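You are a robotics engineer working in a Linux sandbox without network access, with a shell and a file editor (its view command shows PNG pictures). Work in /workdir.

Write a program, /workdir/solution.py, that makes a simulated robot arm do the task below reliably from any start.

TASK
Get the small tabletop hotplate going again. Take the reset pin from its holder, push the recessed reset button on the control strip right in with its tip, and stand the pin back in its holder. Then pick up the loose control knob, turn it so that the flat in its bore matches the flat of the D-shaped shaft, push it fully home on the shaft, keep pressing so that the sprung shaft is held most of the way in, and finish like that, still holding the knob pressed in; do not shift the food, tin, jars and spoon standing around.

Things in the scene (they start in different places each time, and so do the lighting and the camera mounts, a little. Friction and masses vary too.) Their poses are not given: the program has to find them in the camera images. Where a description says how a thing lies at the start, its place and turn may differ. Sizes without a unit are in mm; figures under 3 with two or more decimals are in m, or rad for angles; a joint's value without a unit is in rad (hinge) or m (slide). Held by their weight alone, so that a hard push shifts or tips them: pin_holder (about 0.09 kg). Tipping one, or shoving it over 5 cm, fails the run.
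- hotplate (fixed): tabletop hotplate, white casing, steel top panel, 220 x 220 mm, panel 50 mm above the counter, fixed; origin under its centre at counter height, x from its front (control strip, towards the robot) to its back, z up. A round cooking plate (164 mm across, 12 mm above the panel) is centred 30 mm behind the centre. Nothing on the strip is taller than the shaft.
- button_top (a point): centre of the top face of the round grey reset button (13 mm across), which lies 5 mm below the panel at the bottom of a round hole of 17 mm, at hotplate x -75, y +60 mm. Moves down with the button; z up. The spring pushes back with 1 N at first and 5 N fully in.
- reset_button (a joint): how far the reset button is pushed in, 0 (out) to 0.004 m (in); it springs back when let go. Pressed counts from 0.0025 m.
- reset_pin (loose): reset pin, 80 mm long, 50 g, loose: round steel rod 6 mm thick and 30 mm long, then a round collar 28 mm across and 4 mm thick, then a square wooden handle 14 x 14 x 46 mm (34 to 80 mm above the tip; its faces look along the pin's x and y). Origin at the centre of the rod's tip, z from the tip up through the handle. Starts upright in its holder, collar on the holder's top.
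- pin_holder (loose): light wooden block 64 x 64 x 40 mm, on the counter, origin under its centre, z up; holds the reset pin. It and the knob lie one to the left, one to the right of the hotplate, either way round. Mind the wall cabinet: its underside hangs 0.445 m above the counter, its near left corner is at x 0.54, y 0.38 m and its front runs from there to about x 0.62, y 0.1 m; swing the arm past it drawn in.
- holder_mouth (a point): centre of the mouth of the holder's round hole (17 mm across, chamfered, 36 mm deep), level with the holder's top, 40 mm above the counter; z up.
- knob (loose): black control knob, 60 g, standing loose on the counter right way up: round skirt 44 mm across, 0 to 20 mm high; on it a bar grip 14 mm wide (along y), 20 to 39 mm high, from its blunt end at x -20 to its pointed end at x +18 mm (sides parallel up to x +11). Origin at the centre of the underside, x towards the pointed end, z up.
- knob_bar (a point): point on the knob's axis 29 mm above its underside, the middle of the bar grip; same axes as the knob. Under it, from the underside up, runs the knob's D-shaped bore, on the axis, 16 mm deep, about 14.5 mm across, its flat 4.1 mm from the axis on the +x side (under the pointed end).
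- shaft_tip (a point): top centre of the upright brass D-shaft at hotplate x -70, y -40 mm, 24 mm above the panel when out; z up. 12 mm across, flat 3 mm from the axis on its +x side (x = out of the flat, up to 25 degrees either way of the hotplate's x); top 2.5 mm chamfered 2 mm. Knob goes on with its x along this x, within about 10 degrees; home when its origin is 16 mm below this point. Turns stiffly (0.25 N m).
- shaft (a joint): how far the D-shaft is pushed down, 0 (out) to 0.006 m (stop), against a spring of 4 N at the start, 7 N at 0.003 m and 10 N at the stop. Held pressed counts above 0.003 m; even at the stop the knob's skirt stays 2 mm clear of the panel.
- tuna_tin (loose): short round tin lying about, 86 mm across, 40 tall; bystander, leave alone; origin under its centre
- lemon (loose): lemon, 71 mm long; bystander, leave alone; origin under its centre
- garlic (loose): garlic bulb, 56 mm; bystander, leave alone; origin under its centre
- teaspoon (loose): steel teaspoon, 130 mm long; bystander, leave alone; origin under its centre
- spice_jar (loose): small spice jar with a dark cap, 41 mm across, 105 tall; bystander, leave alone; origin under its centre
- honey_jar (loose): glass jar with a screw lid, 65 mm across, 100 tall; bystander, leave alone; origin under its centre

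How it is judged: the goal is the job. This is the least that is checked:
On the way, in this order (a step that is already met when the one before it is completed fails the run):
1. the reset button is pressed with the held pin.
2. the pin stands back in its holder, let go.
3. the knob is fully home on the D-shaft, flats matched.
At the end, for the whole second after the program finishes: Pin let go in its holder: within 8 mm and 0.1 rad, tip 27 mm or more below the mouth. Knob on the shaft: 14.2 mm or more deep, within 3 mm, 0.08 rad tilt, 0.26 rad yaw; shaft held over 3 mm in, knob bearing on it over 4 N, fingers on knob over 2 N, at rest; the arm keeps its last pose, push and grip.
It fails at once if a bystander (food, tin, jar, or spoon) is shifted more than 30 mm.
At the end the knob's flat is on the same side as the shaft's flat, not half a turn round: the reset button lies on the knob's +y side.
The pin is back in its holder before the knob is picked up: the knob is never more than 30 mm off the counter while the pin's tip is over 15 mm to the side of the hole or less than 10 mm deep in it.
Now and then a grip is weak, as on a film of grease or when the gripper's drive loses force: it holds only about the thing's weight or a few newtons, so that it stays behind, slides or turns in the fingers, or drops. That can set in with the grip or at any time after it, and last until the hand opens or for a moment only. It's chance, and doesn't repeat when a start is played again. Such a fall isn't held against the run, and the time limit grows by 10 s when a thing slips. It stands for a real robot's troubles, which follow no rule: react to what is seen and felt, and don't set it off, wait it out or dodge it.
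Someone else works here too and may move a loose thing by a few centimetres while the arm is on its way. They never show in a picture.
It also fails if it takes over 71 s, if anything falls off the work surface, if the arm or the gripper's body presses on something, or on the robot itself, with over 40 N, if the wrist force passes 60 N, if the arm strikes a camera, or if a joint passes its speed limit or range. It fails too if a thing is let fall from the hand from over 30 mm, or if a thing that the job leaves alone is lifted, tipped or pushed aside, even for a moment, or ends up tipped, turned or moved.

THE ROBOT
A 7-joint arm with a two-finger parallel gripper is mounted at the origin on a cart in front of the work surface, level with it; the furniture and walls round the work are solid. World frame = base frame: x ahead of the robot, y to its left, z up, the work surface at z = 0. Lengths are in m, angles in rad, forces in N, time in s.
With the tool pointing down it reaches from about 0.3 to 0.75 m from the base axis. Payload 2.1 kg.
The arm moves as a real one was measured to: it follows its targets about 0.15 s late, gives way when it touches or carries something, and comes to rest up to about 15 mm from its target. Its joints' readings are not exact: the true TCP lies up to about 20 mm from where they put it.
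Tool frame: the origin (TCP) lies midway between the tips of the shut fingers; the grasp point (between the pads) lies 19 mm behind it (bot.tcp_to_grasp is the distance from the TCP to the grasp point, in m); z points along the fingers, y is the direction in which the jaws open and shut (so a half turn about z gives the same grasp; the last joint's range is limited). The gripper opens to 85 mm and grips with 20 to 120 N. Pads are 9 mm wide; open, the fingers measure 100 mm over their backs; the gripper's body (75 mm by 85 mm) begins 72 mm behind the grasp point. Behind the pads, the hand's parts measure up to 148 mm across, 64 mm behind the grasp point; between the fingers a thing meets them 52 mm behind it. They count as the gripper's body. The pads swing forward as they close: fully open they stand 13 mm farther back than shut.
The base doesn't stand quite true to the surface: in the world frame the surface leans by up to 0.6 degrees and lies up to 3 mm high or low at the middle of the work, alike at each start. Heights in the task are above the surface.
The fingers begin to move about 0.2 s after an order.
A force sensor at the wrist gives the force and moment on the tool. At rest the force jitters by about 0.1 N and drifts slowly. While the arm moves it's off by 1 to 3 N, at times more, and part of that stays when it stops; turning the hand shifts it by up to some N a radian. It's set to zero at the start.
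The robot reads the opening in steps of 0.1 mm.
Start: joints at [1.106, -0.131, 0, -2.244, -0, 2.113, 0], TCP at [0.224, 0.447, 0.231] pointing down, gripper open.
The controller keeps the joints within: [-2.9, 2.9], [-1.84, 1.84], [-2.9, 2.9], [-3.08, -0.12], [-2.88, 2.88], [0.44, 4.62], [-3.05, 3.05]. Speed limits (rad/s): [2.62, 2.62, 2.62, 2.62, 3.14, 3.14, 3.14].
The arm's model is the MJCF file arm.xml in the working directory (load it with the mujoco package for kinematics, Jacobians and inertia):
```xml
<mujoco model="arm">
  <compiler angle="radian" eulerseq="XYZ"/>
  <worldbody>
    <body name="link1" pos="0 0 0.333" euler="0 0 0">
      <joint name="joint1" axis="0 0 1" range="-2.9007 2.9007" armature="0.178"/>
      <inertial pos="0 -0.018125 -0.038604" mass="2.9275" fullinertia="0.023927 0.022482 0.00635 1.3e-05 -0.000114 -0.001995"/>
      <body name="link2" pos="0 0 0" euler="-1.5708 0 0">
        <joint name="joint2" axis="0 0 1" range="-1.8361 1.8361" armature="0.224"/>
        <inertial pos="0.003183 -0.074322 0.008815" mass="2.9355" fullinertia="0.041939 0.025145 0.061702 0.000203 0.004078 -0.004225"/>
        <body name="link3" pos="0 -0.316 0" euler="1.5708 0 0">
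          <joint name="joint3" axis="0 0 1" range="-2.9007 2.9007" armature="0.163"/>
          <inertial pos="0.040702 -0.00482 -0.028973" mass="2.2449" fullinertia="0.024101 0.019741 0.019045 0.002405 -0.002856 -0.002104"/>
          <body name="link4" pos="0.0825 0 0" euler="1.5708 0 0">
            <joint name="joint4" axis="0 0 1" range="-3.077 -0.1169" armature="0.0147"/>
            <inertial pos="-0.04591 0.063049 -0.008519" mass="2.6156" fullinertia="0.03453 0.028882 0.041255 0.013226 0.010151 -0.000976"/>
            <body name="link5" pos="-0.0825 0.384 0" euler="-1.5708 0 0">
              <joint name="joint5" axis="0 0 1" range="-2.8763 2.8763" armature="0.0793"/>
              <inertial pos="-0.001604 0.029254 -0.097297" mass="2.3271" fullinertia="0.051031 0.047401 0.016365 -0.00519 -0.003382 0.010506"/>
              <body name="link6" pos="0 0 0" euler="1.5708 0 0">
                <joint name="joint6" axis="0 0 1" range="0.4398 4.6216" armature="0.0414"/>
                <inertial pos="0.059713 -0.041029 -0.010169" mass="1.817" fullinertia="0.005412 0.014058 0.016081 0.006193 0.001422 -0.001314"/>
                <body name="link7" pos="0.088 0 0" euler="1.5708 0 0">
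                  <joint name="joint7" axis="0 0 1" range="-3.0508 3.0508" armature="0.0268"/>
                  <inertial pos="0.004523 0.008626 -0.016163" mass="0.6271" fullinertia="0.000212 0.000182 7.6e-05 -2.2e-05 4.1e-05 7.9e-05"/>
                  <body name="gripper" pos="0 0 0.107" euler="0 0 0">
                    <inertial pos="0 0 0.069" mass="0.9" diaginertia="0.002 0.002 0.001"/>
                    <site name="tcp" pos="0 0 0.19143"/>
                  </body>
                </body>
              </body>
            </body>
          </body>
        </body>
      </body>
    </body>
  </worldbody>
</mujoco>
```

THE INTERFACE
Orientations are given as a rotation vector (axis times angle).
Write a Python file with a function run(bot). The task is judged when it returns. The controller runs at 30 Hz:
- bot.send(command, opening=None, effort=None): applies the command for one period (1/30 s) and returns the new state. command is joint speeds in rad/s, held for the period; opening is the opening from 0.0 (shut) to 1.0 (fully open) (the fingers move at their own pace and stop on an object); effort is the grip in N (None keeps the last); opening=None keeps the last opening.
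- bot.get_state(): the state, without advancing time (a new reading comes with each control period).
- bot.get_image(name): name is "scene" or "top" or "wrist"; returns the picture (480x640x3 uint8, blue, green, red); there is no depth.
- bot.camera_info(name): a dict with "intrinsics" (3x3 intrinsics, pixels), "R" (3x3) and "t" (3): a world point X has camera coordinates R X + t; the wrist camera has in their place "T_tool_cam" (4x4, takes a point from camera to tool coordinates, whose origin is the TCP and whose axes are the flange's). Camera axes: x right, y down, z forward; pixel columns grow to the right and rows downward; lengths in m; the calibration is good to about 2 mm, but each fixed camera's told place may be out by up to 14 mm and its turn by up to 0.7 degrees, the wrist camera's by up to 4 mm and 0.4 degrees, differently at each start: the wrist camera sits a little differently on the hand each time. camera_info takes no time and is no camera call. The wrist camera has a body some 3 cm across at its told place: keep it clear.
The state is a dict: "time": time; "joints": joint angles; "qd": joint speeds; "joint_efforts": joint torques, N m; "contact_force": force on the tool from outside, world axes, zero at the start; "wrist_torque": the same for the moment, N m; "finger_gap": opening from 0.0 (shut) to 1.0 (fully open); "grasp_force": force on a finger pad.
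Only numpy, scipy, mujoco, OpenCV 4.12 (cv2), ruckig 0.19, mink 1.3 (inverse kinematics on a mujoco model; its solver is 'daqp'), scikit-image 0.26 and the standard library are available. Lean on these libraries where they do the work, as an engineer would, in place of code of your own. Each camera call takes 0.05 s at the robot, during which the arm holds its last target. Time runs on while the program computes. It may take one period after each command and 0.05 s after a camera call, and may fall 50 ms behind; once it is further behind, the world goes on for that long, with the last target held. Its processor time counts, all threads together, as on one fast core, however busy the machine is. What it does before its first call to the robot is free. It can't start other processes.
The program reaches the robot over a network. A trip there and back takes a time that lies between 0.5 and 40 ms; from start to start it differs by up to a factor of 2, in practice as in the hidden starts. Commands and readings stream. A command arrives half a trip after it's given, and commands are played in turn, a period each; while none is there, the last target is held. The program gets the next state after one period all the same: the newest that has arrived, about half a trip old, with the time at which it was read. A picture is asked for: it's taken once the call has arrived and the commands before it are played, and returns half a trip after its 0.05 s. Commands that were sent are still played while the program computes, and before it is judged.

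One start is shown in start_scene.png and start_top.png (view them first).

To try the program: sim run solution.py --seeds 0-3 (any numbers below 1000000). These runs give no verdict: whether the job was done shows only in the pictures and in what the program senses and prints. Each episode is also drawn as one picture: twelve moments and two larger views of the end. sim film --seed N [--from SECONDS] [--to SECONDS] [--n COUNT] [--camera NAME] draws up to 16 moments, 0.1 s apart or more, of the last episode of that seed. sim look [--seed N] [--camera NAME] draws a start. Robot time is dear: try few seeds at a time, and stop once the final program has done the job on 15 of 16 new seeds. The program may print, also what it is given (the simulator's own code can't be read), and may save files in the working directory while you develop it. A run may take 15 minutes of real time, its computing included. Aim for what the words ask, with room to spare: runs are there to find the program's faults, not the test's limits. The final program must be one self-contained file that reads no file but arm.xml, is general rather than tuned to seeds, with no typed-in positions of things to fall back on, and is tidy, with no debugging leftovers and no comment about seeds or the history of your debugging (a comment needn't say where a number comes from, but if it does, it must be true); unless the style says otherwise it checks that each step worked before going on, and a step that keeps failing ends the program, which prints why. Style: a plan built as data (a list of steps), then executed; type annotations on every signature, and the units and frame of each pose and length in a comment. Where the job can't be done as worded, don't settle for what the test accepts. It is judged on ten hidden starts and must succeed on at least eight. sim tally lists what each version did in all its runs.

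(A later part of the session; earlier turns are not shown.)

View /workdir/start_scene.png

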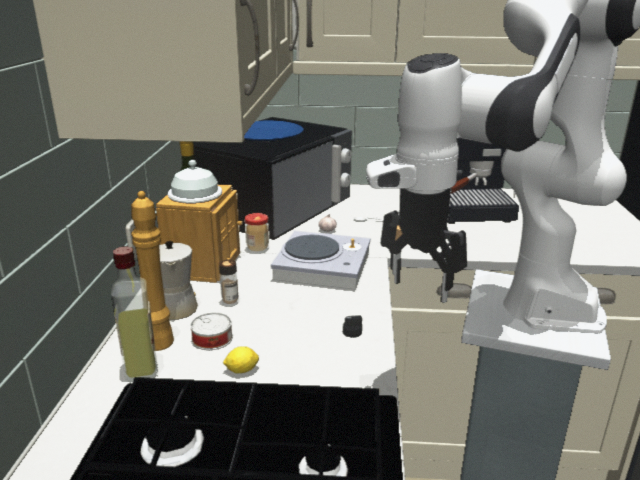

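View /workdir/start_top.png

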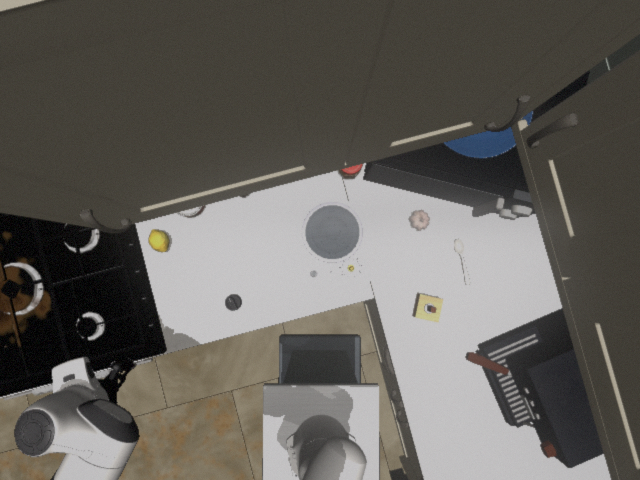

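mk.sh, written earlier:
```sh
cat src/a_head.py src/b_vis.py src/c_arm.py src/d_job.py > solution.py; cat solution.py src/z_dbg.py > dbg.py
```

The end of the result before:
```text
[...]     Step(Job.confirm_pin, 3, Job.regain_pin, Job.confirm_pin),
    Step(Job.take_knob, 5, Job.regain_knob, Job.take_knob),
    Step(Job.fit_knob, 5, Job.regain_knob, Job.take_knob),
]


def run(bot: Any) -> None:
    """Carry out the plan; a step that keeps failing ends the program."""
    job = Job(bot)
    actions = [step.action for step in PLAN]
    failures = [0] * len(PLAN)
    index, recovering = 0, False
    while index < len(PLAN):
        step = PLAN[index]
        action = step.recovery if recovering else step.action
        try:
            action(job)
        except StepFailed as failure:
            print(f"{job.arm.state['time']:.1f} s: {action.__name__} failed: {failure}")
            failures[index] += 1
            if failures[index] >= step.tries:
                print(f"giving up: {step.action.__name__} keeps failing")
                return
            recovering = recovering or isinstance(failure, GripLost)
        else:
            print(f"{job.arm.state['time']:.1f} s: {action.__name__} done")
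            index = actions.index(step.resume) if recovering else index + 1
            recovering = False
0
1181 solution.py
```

```bash
cd /workdir && sh mk.sh && wc -l solution.py && cat src/d_job.py
```

```bash
cd /workdir && cat src/a_head.py src/c_arm.py; cat src/z_dbg.py; cat mk.sh
```

```bash
cd /workdir && cat src/b_vis.py; sim tally
```

```text
1181 solution.py

# ---------------------------------------------------------------- the job

UP = np.array([0.0, 0.0, 1.0])
CABINET_CORNER = np.array([0.54, 0.38])         # world, m
CABINET_NORMAL = np.array([-0.961, -0.275])     # out of its front
CABINET_MARGIN = 0.075                          # of the TCP from that front, m
TRAVEL_HEIGHT = 0.125       # TCP above the counter when travelling and looking, m
SEARCH_HEIGHT = 0.20        # the same when looking for a fallen thing, m
WRIST_TURN = 2.9            # the most the hand may turn from facing outwards, rad
END_GRIP_GAP = 0.0105       # the fingers read less when only their tips hold the pin, m
EMPTY_GAP = 0.006           # fingers closer than this hold nothing, m
PAD_SWING = 0.0008          # how far the pads swing forward as they close on a grip, m
APPROACH_GAP = 0.044        # fingers on the way down to a grip, m
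TOUCH_GAP = 0.020           # fingers when feeling for the collar or the skirt, m
STRADDLE_GAP = 0.032        # fingers astride a fallen pin, m
SLANT = np.radians(47)      # of the hand when it takes a lying pin to stand it up
FIRM_GRIP = 12.0            # least force on a pad, N
BUTTON_FORCE = 8.0          # N; the button is fully in at 5
SHAFT_FORCE = 14.0          # N; the shaft is at its stop at 10
QUARTER_TURN = np.radians(np.arange(-45, 45, 6))
GOOD_FIT = 0.45             # share of a thing's outline that must lie on edges


def drawn_in(p: Array) -> Array:
    """A pose moved, if need be, so that the wrist clears the wall cabinet."""
    room = (p[:2] - CABINET_CORNER) @ CABINET_NORMAL
    return p + pose((*(max(0.0, CABINET_MARGIN - room) * CABINET_NORMAL), 0))


def require(condition: bool, reason: str) -> None:
    """Fail the present step unless a check holds."""
    if not condition:
        raise StepFailed(reason)


class Job:
    """The steps of the task, and what is known of the scene (world frame, m, rad)."""

    def __init__(self, bot: Any) -> None:
        self.bot = bot
        self.arm = Arm(bot)
        wrist = bot.camera_info("wrist")
        self.K = np.array(wrist["intrinsics"])
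        self.camera = TOOL_TO_HAND @ np.array(wrist["T_tool_cam"])     # camera to hand
        self.hotplate = np.zeros(6)     # pose
        self.shaft_yaw = 0.0
        self.holder = np.zeros(6)       # pose of its mouth
        self.knob = np.zeros(6)         # pose, when last seen standing
        self.held = np.zeros(6)         # pose of the pin or the knob in the hand frame
        self.held_seen: Array | None = None     # the same as it looked just after the grip
        self.last_held_at = np.zeros(6)     # pose of the hand
        self.nudges = cycle((0.0, 0.002, -0.002))   # along the shaft's x, in turn for each try
        self.arm.watch = self.note_drop

    # -- seeing

    def look(self) -> View:
        """Wrist picture in the world frame."""
        image = self.bot.get_image("wrist")
        self.arm.state = self.bot.get_state()
        hand = self.arm.hand()
        return View(image, self.K, hand @ self.camera,
                    [apply(hand, part) for part in hand_shape(self.arm.gap())])

    def in_hand(self, view: View, masked: bool = False) -> View:
        """A wrist picture in the hand frame; masked: leave out what the hand hides."""
        return View(view.image, self.K, self.camera, hand_shape(self.arm.gap()) if masked else ())

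    def look_from_top(self) -> View:
        """Picture from the fixed camera above."""
        info = self.bot.camera_info("top")
        T = np.eye(4)
        T[:3, :3], T[:3, 3] = info["R"], info["t"]
        return View(self.bot.get_image("top"), np.array(info["intrinsics"]), np.linalg.inv(T))

    def on_hotplate(self, point: Array) -> Array:
        """World place (m) of a point given in the hotplate's frame."""
        return apply(matrix(self.hotplate), point)

    def see_holder(self, view: View) -> Array:
        """Find the holder where it was, or else nearby; return its mouth's pose."""
        block = Target(view, HOLDER, "warm")
        moved, _ = spot(view, "warm", (0.012, 0.034, 0.046), self.holder[:3], 0.075)
        fits = []
        for centre in (self.holder[:3], moved):
            fits.append(fit([block], search(block, pose(centre), QUARTER_TURN, 16), (0.01, 0.01, 0.008, 0.2, 0, 0)))
            if fits[-1][1] > 0.8:
                break
        holder, support = max(fits, key=lambda f: f[1])
        require(support > GOOD_FIT, "the holder is not in sight")
        self.holder = holder
        return holder

    def see_pin(self, view: View) -> Array:
        """Find the pin standing in the holder; return its pose."""
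        guess = pose(self.see_holder(view)[:3] - COLLAR_UNDER * UP)
        handle = Target(view, HANDLE, "dark")
        pin, support = fit([handle], search(handle, guess, QUARTER_TURN), (0.004, 0.004, 0, 0.2, 0, 0), (2, 2))
        require(support > GOOD_FIT, "the pin does not stand in the holder")
        return pin

    def see_lying_pin(self, view: View, place: Array) -> Array | None:
        """Pose of the frame under a pin that lies close to a world point (m), if one does."""
        handle, steel = Target(view, LYING_PIN[:1], "brown"), Target(view, LYING_PIN[1:], "dark")
        guess = search(handle, pose(place), np.radians(np.arange(0, 180, 8)), 14)
        fits = [fit([handle], guess + pose((0, 0, 0), turn), (0.005, 0.005, 0, 0.15, 0, 0))
                for turn in (0.0, np.pi)]
        pin, support = max(fits, key=lambda f: edge_strength(steel, f[0]))
        return pin if support > GOOD_FIT else None

    def see_knob(self, view: View) -> Array:
        """Find the knob standing near where it was; return its pose."""
        middle = 0.012 * UP
        centre, _ = spot(view, "dark", (0, 0.023, 0.036), self.knob[:3] + middle, 0.075)
        spread = (0.01, 0.01, 0.008, 0, 0, 0)
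        knob, _ = fit([Target(view, SKIRT, "dark")], pose(centre - middle), spread)
        knob[3], contrast = pointer_yaw(view, knob)
        knob, support = fit([Target(view, SKIRT + BAR, "dark")], knob, spread, (3, 2))
        require(support > GOOD_FIT and contrast > 0.25, "no upright knob is in sight")
        knob[3], _ = pointer_yaw(view, knob)
        self.knob = knob
        return knob

    def see_shaft(self, view: View, span: float = 0.015) -> Array:
        """Find the shaft within a span (m) of where it should be; return its tip's pose."""
        middle = 0.018 * UP
        centre, _ = spot(view, "warm", (0, 0.009, 0.018), self.on_hotplate(SHAFT_TIP) - middle, span)
        brass = Target(view, SHAFT, "warm")
        guess = search(brass, pose(centre + middle, self.hotplate[3]), np.radians(np.arange(-24, 25, 8)), 8)
        shaft, support = fit([brass], guess, (0.01, 0.01, 0, 0.3, 0, 0), (2, 2))
        require(support > GOOD_FIT, "the shaft is not in sight")
        self.hotplate[:3] += shaft[:3] - self.on_hotplate(SHAFT_TIP)
        return shaft

    def see_held_pin(self, view: View) -> Array | None:
        """Pose (hand frame) of the held pin, from where the wood of its handle ends, if that shows."""
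        self.check_grip()
        view = self.in_hand(view)
        heights = np.arange(0.012, -0.045, -0.001)
        face = np.array([[(self.held[0] - GRIP_WIDTH / 2, y, z) for y in (-0.002, 0, 0.002)] for z in heights])
        warmth = sample(view.warm, view.project(face)).mean(1)
        end = heights[np.argmax(warmth < 0.55 * np.median(warmth[:5]))]
        foot = Target(view, HANDLE, "dark", lambda p: (p[:, 2] < HANDLE_FOOT + 1e-4) & (np.abs(p[:, 1]) < 0.005))
        seen, support = fit([foot], pose((self.held[0], 0, end - HANDLE_FOOT)), (0, 0, 0.01, 0, 0, 0))
        return seen if support > GOOD_FIT else None

    def follow_pin(self, view: View) -> bool:
        """Allow for any slide of the pin along upright fingers; True if there was one."""
        seen = self.see_held_pin(view)
        if self.held_seen is None:
            return False
        if seen is None and self.arm.gap() < END_GRIP_GAP:
            seen = pose((0, 0, 0.006 - PIN_LENGTH))
        if seen is None:
            return False
        slide = seen[2] - self.held_seen[2]
        if abs(slide) < 0.002:
            return False
        print(f"the pin slid {slide * 1000:.0f} mm in the fingers")
        self.held[2] += slide
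        self.held_seen = seen
        return True

    def see_held_knob(self, view: View) -> Array:
        """Pose (hand frame) of the held knob, from its skirt."""
        self.check_grip()
        skirt = Target(self.in_hand(view, masked=True), SKIRT, "dark")
        seen, support = fit([skirt], self.held, (0.005, 0.003, 0.001, 0, 0, 0), (8, 4, 2))
        if support < GOOD_FIT:
            raise GripLost("the knob does not sit right in the fingers")
        return seen

    # -- handling

    def note_drop(self) -> None:
        """Remember where the hand was when the fingers last held something."""
        if self.arm.opening == 0.0 and self.arm.gap() > EMPTY_GAP:
            self.last_held_at = self.arm.goal.copy()

    def holds_something(self) -> bool:
        """Whether the fingers, once they are still, are shut on something."""
        return self.arm.opening == 0.0 and self.arm.fingers(0.0) > EMPTY_GAP

    def check_grip(self) -> None:
        """Fail if the fingers have shut on nothing."""
        if self.arm.gap() < EMPTY_GAP:
            raise GripLost("it slipped out of the fingers")

    def holding_at(self, xyz: Array, *angles: float) -> Array:
        """Hand pose that puts the held thing's origin at a world point (m).

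        angles: the hand's yaw, pitch, roll (rad); by default as they are.
        """
        turned = pose((0, 0, 0), *(angles or self.arm.goal[3:]))
        return turned + pose(xyz - apply(matrix(turned), self.held[:3]))

    def travel(self, to: Array, height: float) -> None:
        """Go straight up, across with the TCP at a height (m) above the counter, and stop over a pose."""
        arm, z = self.arm, self.hotplate[2] + height
        arm.move(pose((*arm.goal[:2], max(z, arm.goal[2])), *arm.goal[3:]), pose((*to[:2], z), *to[3:]))

    def let_go(self) -> None:
        """Open the fingers only as far as is safe near other things."""
        if self.arm.opening < STRADDLE_GAP:
            self.arm.fingers(STRADDLE_GAP)

    def look_over(self, xyz: Array, height: float = TRAVEL_HEIGHT) -> View:
        """Picture taken with the empty hand a height (m) above the counter, over a world point (m)."""
        arm = self.arm
        if self.holds_something():
            arm.push(3.0, self.hotplate[2], arm.force())
            arm.relax()
        self.let_go()
        if abs(arm.goal[4]) > 0.1:
            clear = (*arm.goal[:2], self.hotplate[2] + TRAVEL_HEIGHT)
            arm.move(pose(clear, *arm.goal[3:]), pose(clear, arm.goal[3]), settle=None)
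        elif arm.goal[2] < self.hotplate[2] + 0.04:
            arm.move(arm.goal + pose(0.05 * UP), settle=None)
        arm.opening = FULL_OPENING
        self.travel(drawn_in(pose(xyz)), height)
        return self.look()

    def grip(self, thing: Array, see: Callable[[View], Array], choose_yaw: Callable[[Array], float],
             ledge: float, top: float) -> None:
        """Grip an upright thing with the fingertips on the ledge round its 14 mm grip.

        thing: its pose. see finds that pose anew and choose_yaw gives the hand's yaw (rad) for
        it. ledge and top are heights above its origin (m).
        """
        arm = self.arm
        for _ in range(3):
            arm.move(pose(thing[:3] + (top + 0.012) * UP, choose_yaw(thing)))
            before, thing = thing, see(self.look())
            if np.linalg.norm((thing - before)[:2]) < 0.008:
                break
        arm.opening = APPROACH_GAP
        arm.move(pose(thing[:3] + (top + 0.006) * UP, choose_yaw(thing)), settle=None)
        ledge_z = thing[2] + ledge
        blocked = arm.push(5.0, ledge_z + 0.016, arm.force(), speed=0.05)
        arm.relax()
        require(not blocked, "the fingers met something on the way down")
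        arm.settle(0.002)
        require(np.linalg.norm((see(self.look()) - thing)[:2]) < 0.005, "it was moved under the hand")
        touched = self.shut_on_ledge(ledge_z, TOUCH_GAP)
        self.held = pose(apply(np.linalg.inv(arm.hand()), [*thing[:2], touched - ledge + PAD_SWING]))
        self.held[1] = 0.0

    def shut_on_ledge(self, level: float, gap: float, slack: float = 0.008) -> float:
        """With the fingers a gap (m) apart, feel for a ledge, then shut them just above it.

        level: where the ledge should be (world z, m), give or take the slack (m).
        Returns the TCP's height (world, m) at the touch.
        """
        arm = self.arm
        arm.fingers(gap)
        zero = arm.force()
        found = arm.push(2.5, level + 0.009, zero, speed=0.04) or arm.push(2.5, level - slack, zero, speed=0.02)
        touched = arm.hand()[2, 3]
        arm.relax(0.0015)
        require(found and touched < level + slack, "the fingertips did not come to rest beside the grip")
        gap = arm.fingers(0.0)
        require(EMPTY_GAP < gap < GRIP_WIDTH + 0.002, f"the fingers closed to {gap * 1000:.1f} mm")
        require(arm.state["grasp_force"] > FIRM_GRIP, "the grip is weak")
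        return touched

    def test_lift(self) -> View:
        """Lift the gripped thing a little, and take a picture to see whether it came along."""
        self.arm.move(self.arm.goal + pose(0.018 * UP), settle=0.003)
        return self.look()

    # -- steps

    def locate(self) -> None:
        """Rough places of the hotplate, the holder and the knob, from above."""
        view = self.look_from_top()
        plate, _ = spot(view, "dark", (0, PLATE_RADIUS, 0.090), np.array([0.5, 0.0, PLATE_CENTRE[2]]), 0.22)
        lever = SHAFT_TIP - PLATE_CENTRE
        shaft, _ = spot(view, "warm", (0, 0.009, 0.018), plate + lever * [1, 1, 0], 0.045)
        yaw = wrap(np.arctan2(*(shaft - plate)[1::-1]) - np.arctan2(*lever[1::-1]))
        require(abs(np.linalg.norm((shaft - plate)[:2]) - np.linalg.norm(lever[:2])) < 0.012,
                "the hotplate is not in sight")
        self.hotplate = pose(plate - apply(matrix(pose((0, 0, 0), yaw)), PLATE_CENTRE), yaw)
        layouts = []
        for side in (-1, 1):
            holder, a = spot(view, "warm", (0.016, 0.035, 0.046), np.array([0.4, side * 0.27, HOLDER_TOP]), 0.17)
            knob, b = spot(view, "dark", (0, 0.022, 0.040), np.array([0.4, -side * 0.27, SKIRT_TOP]), 0.17)
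            layouts.append((a + b, holder, knob))
        _, holder, knob = max(layouts, key=lambda layout: layout[0])
        self.holder, self.knob = pose(holder), pose(knob - SKIRT_TOP * UP)

    def calibrate(self) -> None:
        """Find the wrist camera's true place on the hand from the open pads, against a light background."""
        for place in (self.on_hotplate(SHAFT_TIP) - [0.01, 0, 0], self.knob[:3], self.holder[:3]):
            pads = Target(self.in_hand(self.look_over(place, 0.135)), PADS, "dark", lambda p: (
< truncated lines 297-307 >
...rough = self.arm, self.hotplate.copy()
        shaft = self.see_shaft(self.look_over(self.on_hotplate(SHAFT_TIP) - [0.01, 0, 0], 0.135), span=0.07)
        arm.move(drawn_in(pose(shaft[:3] + [0.03, 0.035, 0.07])))
        view = self.look()
        self.see_shaft(view)
        bush = Target(view, [part + SHAFT_TIP for part in SHAFT], "warm", lambda p: p[:, 2] < 0.06)
        plate = Target(view, PLATE, "dark")
        level, _ = fit([plate, bush], self.hotplate, (0.01, 0.01, 0.01, 0.05, 0, 0), (8, 5))
        seen, support = fit([plate, bush], level, (0.01, 0.01, 0.01, 0.05, 0.03, 0.03), (4, 3, 2))
        require(support > GOOD_FIT, "the cooking plate is not in sight")
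        # The hotplate is level, so its seeming tilt is the error of the hand's orientation.
        tcp = arm.hand()[:3, 3]
        turn = Rotation.align_vectors([UP], [matrix(seen)[:3, 2]])[0]
        arm.lean = arm.lean + bearing(tcp).inv().apply(turn.as_rotvec())
        self.hotplate = pose(tcp + turn.apply(seen[:3] - tcp), seen[3])

        arm.move(pose(self.on_hotplate(SHAFT_TIP) + [-0.025, 0, 0.025]))
        self.shaft_yaw = self.see_shaft(self.look())[3]
        shift = pose((self.hotplate - rough)[:3])
        self.holder, self.knob = self.holder + shift, self.knob + shift

    def take_pin(self) -> None:
        """Grip the pin by its handle."""
        pin = self.see_pin(self.look_over(self.holder[:3]))
        self.grip(pin, self.see_pin, lambda p: self.arm.goal[3] + wrap(p[3] - self.arm.goal[3], np.pi / 2),
                  COLLAR_TOP, PIN_LENGTH)
        self.held_seen = self.see_held_pin(self.look())
        if self.follow_pin(self.test_lift()):
            self.set_down(self.holder[:3] - COLLAR_UNDER * UP)
            raise StepFailed("the pin slid in the fingers")

    def set_down(self, xyz: Array) -> None:
        """Lower the held thing until it rests, which it should with its origin at a world point (m)."""
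        arm, zero = self.arm, self.arm.force()
        expected = self.holding_at(xyz)[2]
        arm.push(4.0, expected + 0.012, zero, speed=0.05)
        arm.push(3.0, expected - 0.014, zero, speed=0.025)
        arm.relax()

    def carry_pin(self, xyz: Array) -> View:
        """Bring the pin's tip over a world point (m), clear of the shaft, and take a picture."""
        over = self.holding_at(np.array([*xyz[:2], SHAFT_TIP[2] + 0.016]))
        self.travel(over, over[2])
        view = self.look()
        self.follow_pin(view)
        return view

    def press_button(self) -> None:
        """Carry the pin to the reset button and push it in to its stop."""
        arm = self.arm
        view = self.carry_pin(self.on_hotplate(BUTTON_TOP))
        if self.held[2] < -COLLAR_TOP - 0.015:
            raise GripLost("too little of the handle is left in the fingers")
        self.see_shaft(view)
        button = self.on_hotplate(BUTTON_TOP)
        arm.move(self.holding_at(button + 0.013 * UP))
        stop = button[2] - BUTTON_TRAVEL
        pushed = arm.push(BUTTON_FORCE, stop + COLLAR_TOP - 0.007, arm.force(), speed=0.025)
        arm.hold(0.3)
        view, height = self.look(), arm.hand()[2, 3]
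        arm.relax()
        self.follow_pin(view)
        short = height + self.held[2] - stop
        require(pushed and short < 0.005, "the pin did not go down into the button's hole")
        print(f"the pin's tip is {(PANEL_Z - BUTTON_TOP[2] + BUTTON_TRAVEL - short) * 1000:.1f} mm below the panel")
        self.hotplate[2] += np.clip(short, -0.003, 0.003) / 2

    def return_pin(self) -> None:
        """Stand the pin in its holder and let go."""
        arm = self.arm
        self.see_holder(self.carry_pin(self.holder[:3]))
        for _ in range(3):
            before = self.holder
            arm.move(self.holding_at(before[:3] + 0.012 * UP))
            view = self.look()
            self.follow_pin(view)
            if np.linalg.norm((self.see_holder(view) - before)[:2]) < 0.002:
                break
        self.insert_pin()

    def insert_pin(self) -> None:
        """Lower the pin from just above the holder's mouth, see that it is in, and let go."""
        arm = self.arm
        self.set_down(self.holder[:3] - COLLAR_UNDER * UP)
        arm.settle(0.003)
        view = self.look()
        self.follow_pin(view)
        miss = apply(arm.hand(), self.held[:3]) + COLLAR_UNDER * UP - self.see_holder(view)[:3]
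        require(np.linalg.norm(miss[:2]) < 0.009 and abs(miss[2]) < 0.013, "the pin did not go into the holder")
        self.let_go()

    def confirm_pin(self) -> None:
        """See that the pin stands in its holder."""
        view = self.look_over(self.holder[:3])
        self.see_holder(view)
        try:
            self.see_pin(view)
        except StepFailed as failure:
            raise GripLost(failure) from None

    def regain_pin(self) -> None:
        """Get a lost pin back into its holder, unless it fell there."""
        if self.holds_something() and self.held_seen is not None:
            return self.return_pin()
        if self.holds_something() and self.arm.goal[4] > 0.1:
            return self.return_pin_aslant()
        pin = self.find_fallen_pin()
        if pin is not None:
            # Leaning towards the hotplate's front keeps the wrist clear of the things around.
            lean_to = np.arctan2(self.holder[1], self.holder[0]) - np.sign(self.holder[1]) * np.radians(120)
            self.stand_up(self.lay_on_holder(pin, wrap(lean_to + np.pi)))

    def find_fallen_pin(self) -> Array | None:
        """Pose of the frame under the lost pin where it lies; None if it stands in the holder."""
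        if np.linalg.norm((self.last_held_at - self.holder)[:2]) < 0.05:
            view = self.look_over(self.holder[:3])
            with suppress(StepFailed):
                self.see_pin(view)
                return None
            pin = self.see_lying_pin(view, self.holder[:3])
            if pin is not None:
                return pin
        wide = self.look_over(self.last_held_at[:3], SEARCH_HEIGHT)
        for ray in brown_blobs(wide):
            place = self.resting_place(wide, ray, 0.01)
            if np.linalg.norm((place - self.last_held_at[:3])[:2]) < 0.25:
                pin = self.see_lying_pin(wide, place)
                if pin is not None and np.linalg.norm((pin - self.holder)[:2]) > 0.042:
                    return pin
        raise StepFailed("the fallen pin is nowhere to be seen")

    def lay_on_holder(self, pin: Array, yaw: float) -> Array:
        """Move a lying pin to the holder's top, its tip along a yaw (rad); return its new pose."""
        arm = self.arm
        facing = np.arctan2(pin[1], pin[0])
        turn = 0.0 if abs(wrap(pin[3] - facing)) < WRIST_TURN else np.pi
        require(np.linalg.norm(drawn_in(pin) - pin) < 0.012, "the pin lies too far under the cabinet")
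        arm.opening = STRADDLE_GAP
        self.travel(pin + pose((0, 0, 0), turn), TRAVEL_HEIGHT)
        closer = self.see_lying_pin(self.look(), pin[:3])
        if closer is not None:
            pin[:2] = closer[:2]
        arm.move(pin + pose(0.024 * UP, turn))
        self.shut_on_ledge(pin[2], STRADDLE_GAP, slack=0.016)
        self.held, self.held_seen = np.zeros(6), None
        self.travel(pose(self.holder[:3], wrap(yaw + turn)), TRAVEL_HEIGHT)
        self.check_grip()
        self.see_holder(self.look())
        # The collar goes to one side of the hole, the handle's end to the other.
        place = apply(matrix(pose(self.holder[:3], yaw)), [-0.005, 0, 0])
        arm.move(self.holding_at(place + 0.015 * UP))
        self.set_down(place)
        self.let_go()
        self.travel(arm.goal, TRAVEL_HEIGHT - 0.02)
        pin = self.see_lying_pin(self.look(), place)
        require(pin is not None and abs(wrap(pin[3] - yaw)) < 0.5, "the pin does not lie on the holder as meant")
        return pin

    def stand_up(self, pin: Array) -> None:
        """Grip a lying pin aslant, lean the hand the other way so it hangs upright, and return it."""
        arm = self.arm
        arm.opening = STRADDLE_GAP
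        arm.move(pose(arm.goal[:3], pin[3]), settle=None)   # turning while aslant would cross a singularity
        arm.move(pose(pin[:3] + 0.045 * UP, pin[3], -SLANT), pose(pin[:3] + 0.022 * UP, pin[3], -SLANT))
        self.shut_on_ledge(pin[2], STRADDLE_GAP, slack=0.016)
        under = pose((*pin[:2], arm.hand()[2, 3] - 0.005), pin[3])
        self.held = pose(apply(np.linalg.inv(arm.hand()) @ matrix(under), LYING[:3]))
        self.held[1] = 0.0
        above, yaw = np.array([*arm.goal[:2], self.hotplate[2] + TRAVEL_HEIGHT]), wrap(pin[3] + np.pi)
        arm.move(arm.goal + pose(0.03 * UP), pose(above, pin[3]), pose(above, yaw),
                 pose(above, yaw, -LYING[4] - SLANT), settle=None)
        self.return_pin_aslant()

    def return_pin_aslant(self) -> None:
        """Stand the pin in its holder with a slanted hand, which sees the holder only from farther back."""
        arm, yaw = self.arm, self.arm.goal[3]
        self.see_holder(self.carry_pin(apply(matrix(pose(self.holder[:3], yaw)), [0.085, 0, 0])))
        arm.move(self.holding_at(self.holder[:3] + 0.045 * UP), self.holding_at(self.holder[:3] + 0.015 * UP))
        self.insert_pin()

    def take_knob(self) -> None:
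        """Grip the knob by its bar, the pointed end away from the camera."""
        knob = self.see_knob(self.look_over(self.knob[:3]))
        facing = np.arctan2(knob[1], knob[0])
        self.grip(knob, self.see_knob, lambda p: facing + np.clip(wrap(p[3] - facing), -WRIST_TURN, WRIST_TURN),
                  SKIRT_TOP, BAR_TOP)
        self.held_seen = self.see_held_knob(self.look())
        self.check_knob(self.test_lift())

    def check_knob(self, view: View) -> None:
        """Fail if the knob has moved in the fingers since it was gripped."""
        seen = self.see_held_knob(view)
        if np.linalg.norm(seen - self.held_seen) > 0.0025:
            raise GripLost("the knob moved in the fingers")
        self.held[:2] = (seen + self.held_seen)[:2] / 2

    def regain_knob(self) -> None:
        """Put a badly held knob back where it stood, or find a fallen one."""
        if self.holds_something():
            if np.linalg.norm((self.arm.goal - self.knob)[:2]) > 0.01:
                self.travel(self.holding_at(self.knob[:3]), TRAVEL_HEIGHT)
                self.arm.move(self.holding_at(self.knob[:3] + 0.03 * UP))
            self.set_down(self.knob[:3])
            if self.holds_something():
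                return self.let_go()
        view = self.look_over(self.last_held_at[:3], SEARCH_HEIGHT)
        centre = np.array([*self.last_held_at[:2], self.hotplate[2] + 0.012])
        found, _ = spot(view, "dark", (0, 0.024, 0.038), centre, 0.15)
        self.knob = pose(self.resting_place(view, found, 0.012))

    def resting_place(self, view: View, point: Array, height: float) -> Array:
        """The place (world, m) on the plate, the panel or the counter under a thing's middle,
        which is `height` (m) above it and is seen in line with a world point (m)."""
        eye = view.camera[:3, 3]
        plate, panel, counter = (
            eye + (point - eye) * (self.hotplate[2] + level + height - eye[2]) / (point[2] - eye[2]) - height * UP
            for level in (PLATE_CENTRE[2], PANEL_Z, 0.0))
        if np.linalg.norm(plate - self.on_hotplate(PLATE_CENTRE)) < PLATE_RADIUS:
            return plate
        on_panel = np.abs(apply(np.linalg.inv(matrix(self.hotplate)), panel)[:2]).max() < PANEL_HALF
        return panel if on_panel else counter

    def fit_knob(self) -> None:
        """Push the knob home on the shaft and keep the shaft pressed in."""
        arm, yaw = self.arm, self.shaft_yaw
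        along = apply(matrix(pose((0, 0, 0), yaw)), [1.0, 0.0, 0.0])
        self.travel(self.holding_at(self.on_hotplate(SHAFT_TIP) + 0.028 * along, yaw),
                    SHAFT_TIP[2] + 0.014 - self.held[2])
        view = self.look()
        self.check_knob(view)
        tip = self.see_shaft(view)[:3] + next(self.nudges) * along
        arm.move(self.holding_at(tip + 0.007 * UP, yaw), settle=0.001)
        self.check_knob(self.look())
        zero, level = arm.force(), self.holding_at(tip, yaw)[2]
        for _ in range(3):      # friction in the joints lets some of the push go at first
            pushed = arm.push(SHAFT_FORCE, level - BORE_DEPTH - SHAFT_TRAVEL - 0.006, zero, 0.02, give_way=True)
            arm.hold(0.5)
            depth, force = level - arm.hand()[2, 3], (arm.state["contact_force"] - zero)[2]
            if arm.state["grasp_force"] < FIRM_GRIP and depth > BORE_DEPTH:
                for opening in (STRADDLE_GAP, 0.0):     # grip afresh; the fingertips keep pressing
                    arm.opening = opening
                    arm.hold(0.5)
            elif not pushed or force > SHAFT_FORCE - 2.0:
                break
        if not (pushed and depth > BORE_DEPTH and force > 8.0 and arm.gap() > EMPTY_GAP):
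            arm.relax()
            self.check_grip()
            raise StepFailed(f"the knob stopped {depth * 1000:.0f} mm below the shaft's tip, at {force:.0f} N")


# ---------------------------------------------------------------- the plan

@dataclass(frozen=True)
class Step:
    """One entry of the plan."""
    action: Callable[[Job], None]
    tries: int = 3
    # After a lost grip: what sets things right, and the step to go on from.
    recovery: Callable[[Job], None] | None = None
    resume: Callable[[Job], None] | None = None


PLAN = [
    Step(Job.locate),
    Step(Job.calibrate, 2),
    Step(Job.survey),
    Step(Job.take_pin, 5, Job.regain_pin, Job.take_pin),
    Step(Job.press_button, 4, Job.regain_pin, Job.take_pin),
    Step(Job.return_pin, 4, Job.regain_pin, Job.confirm_pin),
    Step(Job.confirm_pin, 3, Job.regain_pin, Job.confirm_pin),
    Step(Job.take_knob, 5, Job.regain_knob, Job.take_knob),
    Step(Job.fit_knob, 5, Job.regain_knob, Job.take_knob),
]


def run(bot: Any) -> None:
    """Carry out the plan; a step that keeps failing ends the program."""
    job = Job(bot)
    actions = [step.action for step in PLAN]
    failures = [0] * len(PLAN)
    index, recovering = 0, False
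    while index < len(PLAN):
        step = PLAN[index]
        action = step.recovery if recovering else step.action
        try:
            action(job)
        except StepFailed as failure:
            print(f"{job.arm.state['time']:.1f} s: {action.__name__} failed: {failure}")
            failures[index] += 1
            if failures[index] >= step.tries:
                print(f"giving up: {step.action.__name__} keeps failing")
                return
            recovering = recovering or isinstance(failure, GripLost)
        else:
            print(f"{job.arm.state['time']:.1f} s: {action.__name__} done")
            index = actions.index(step.resume) if recovering else index + 1
            recovering = False
```

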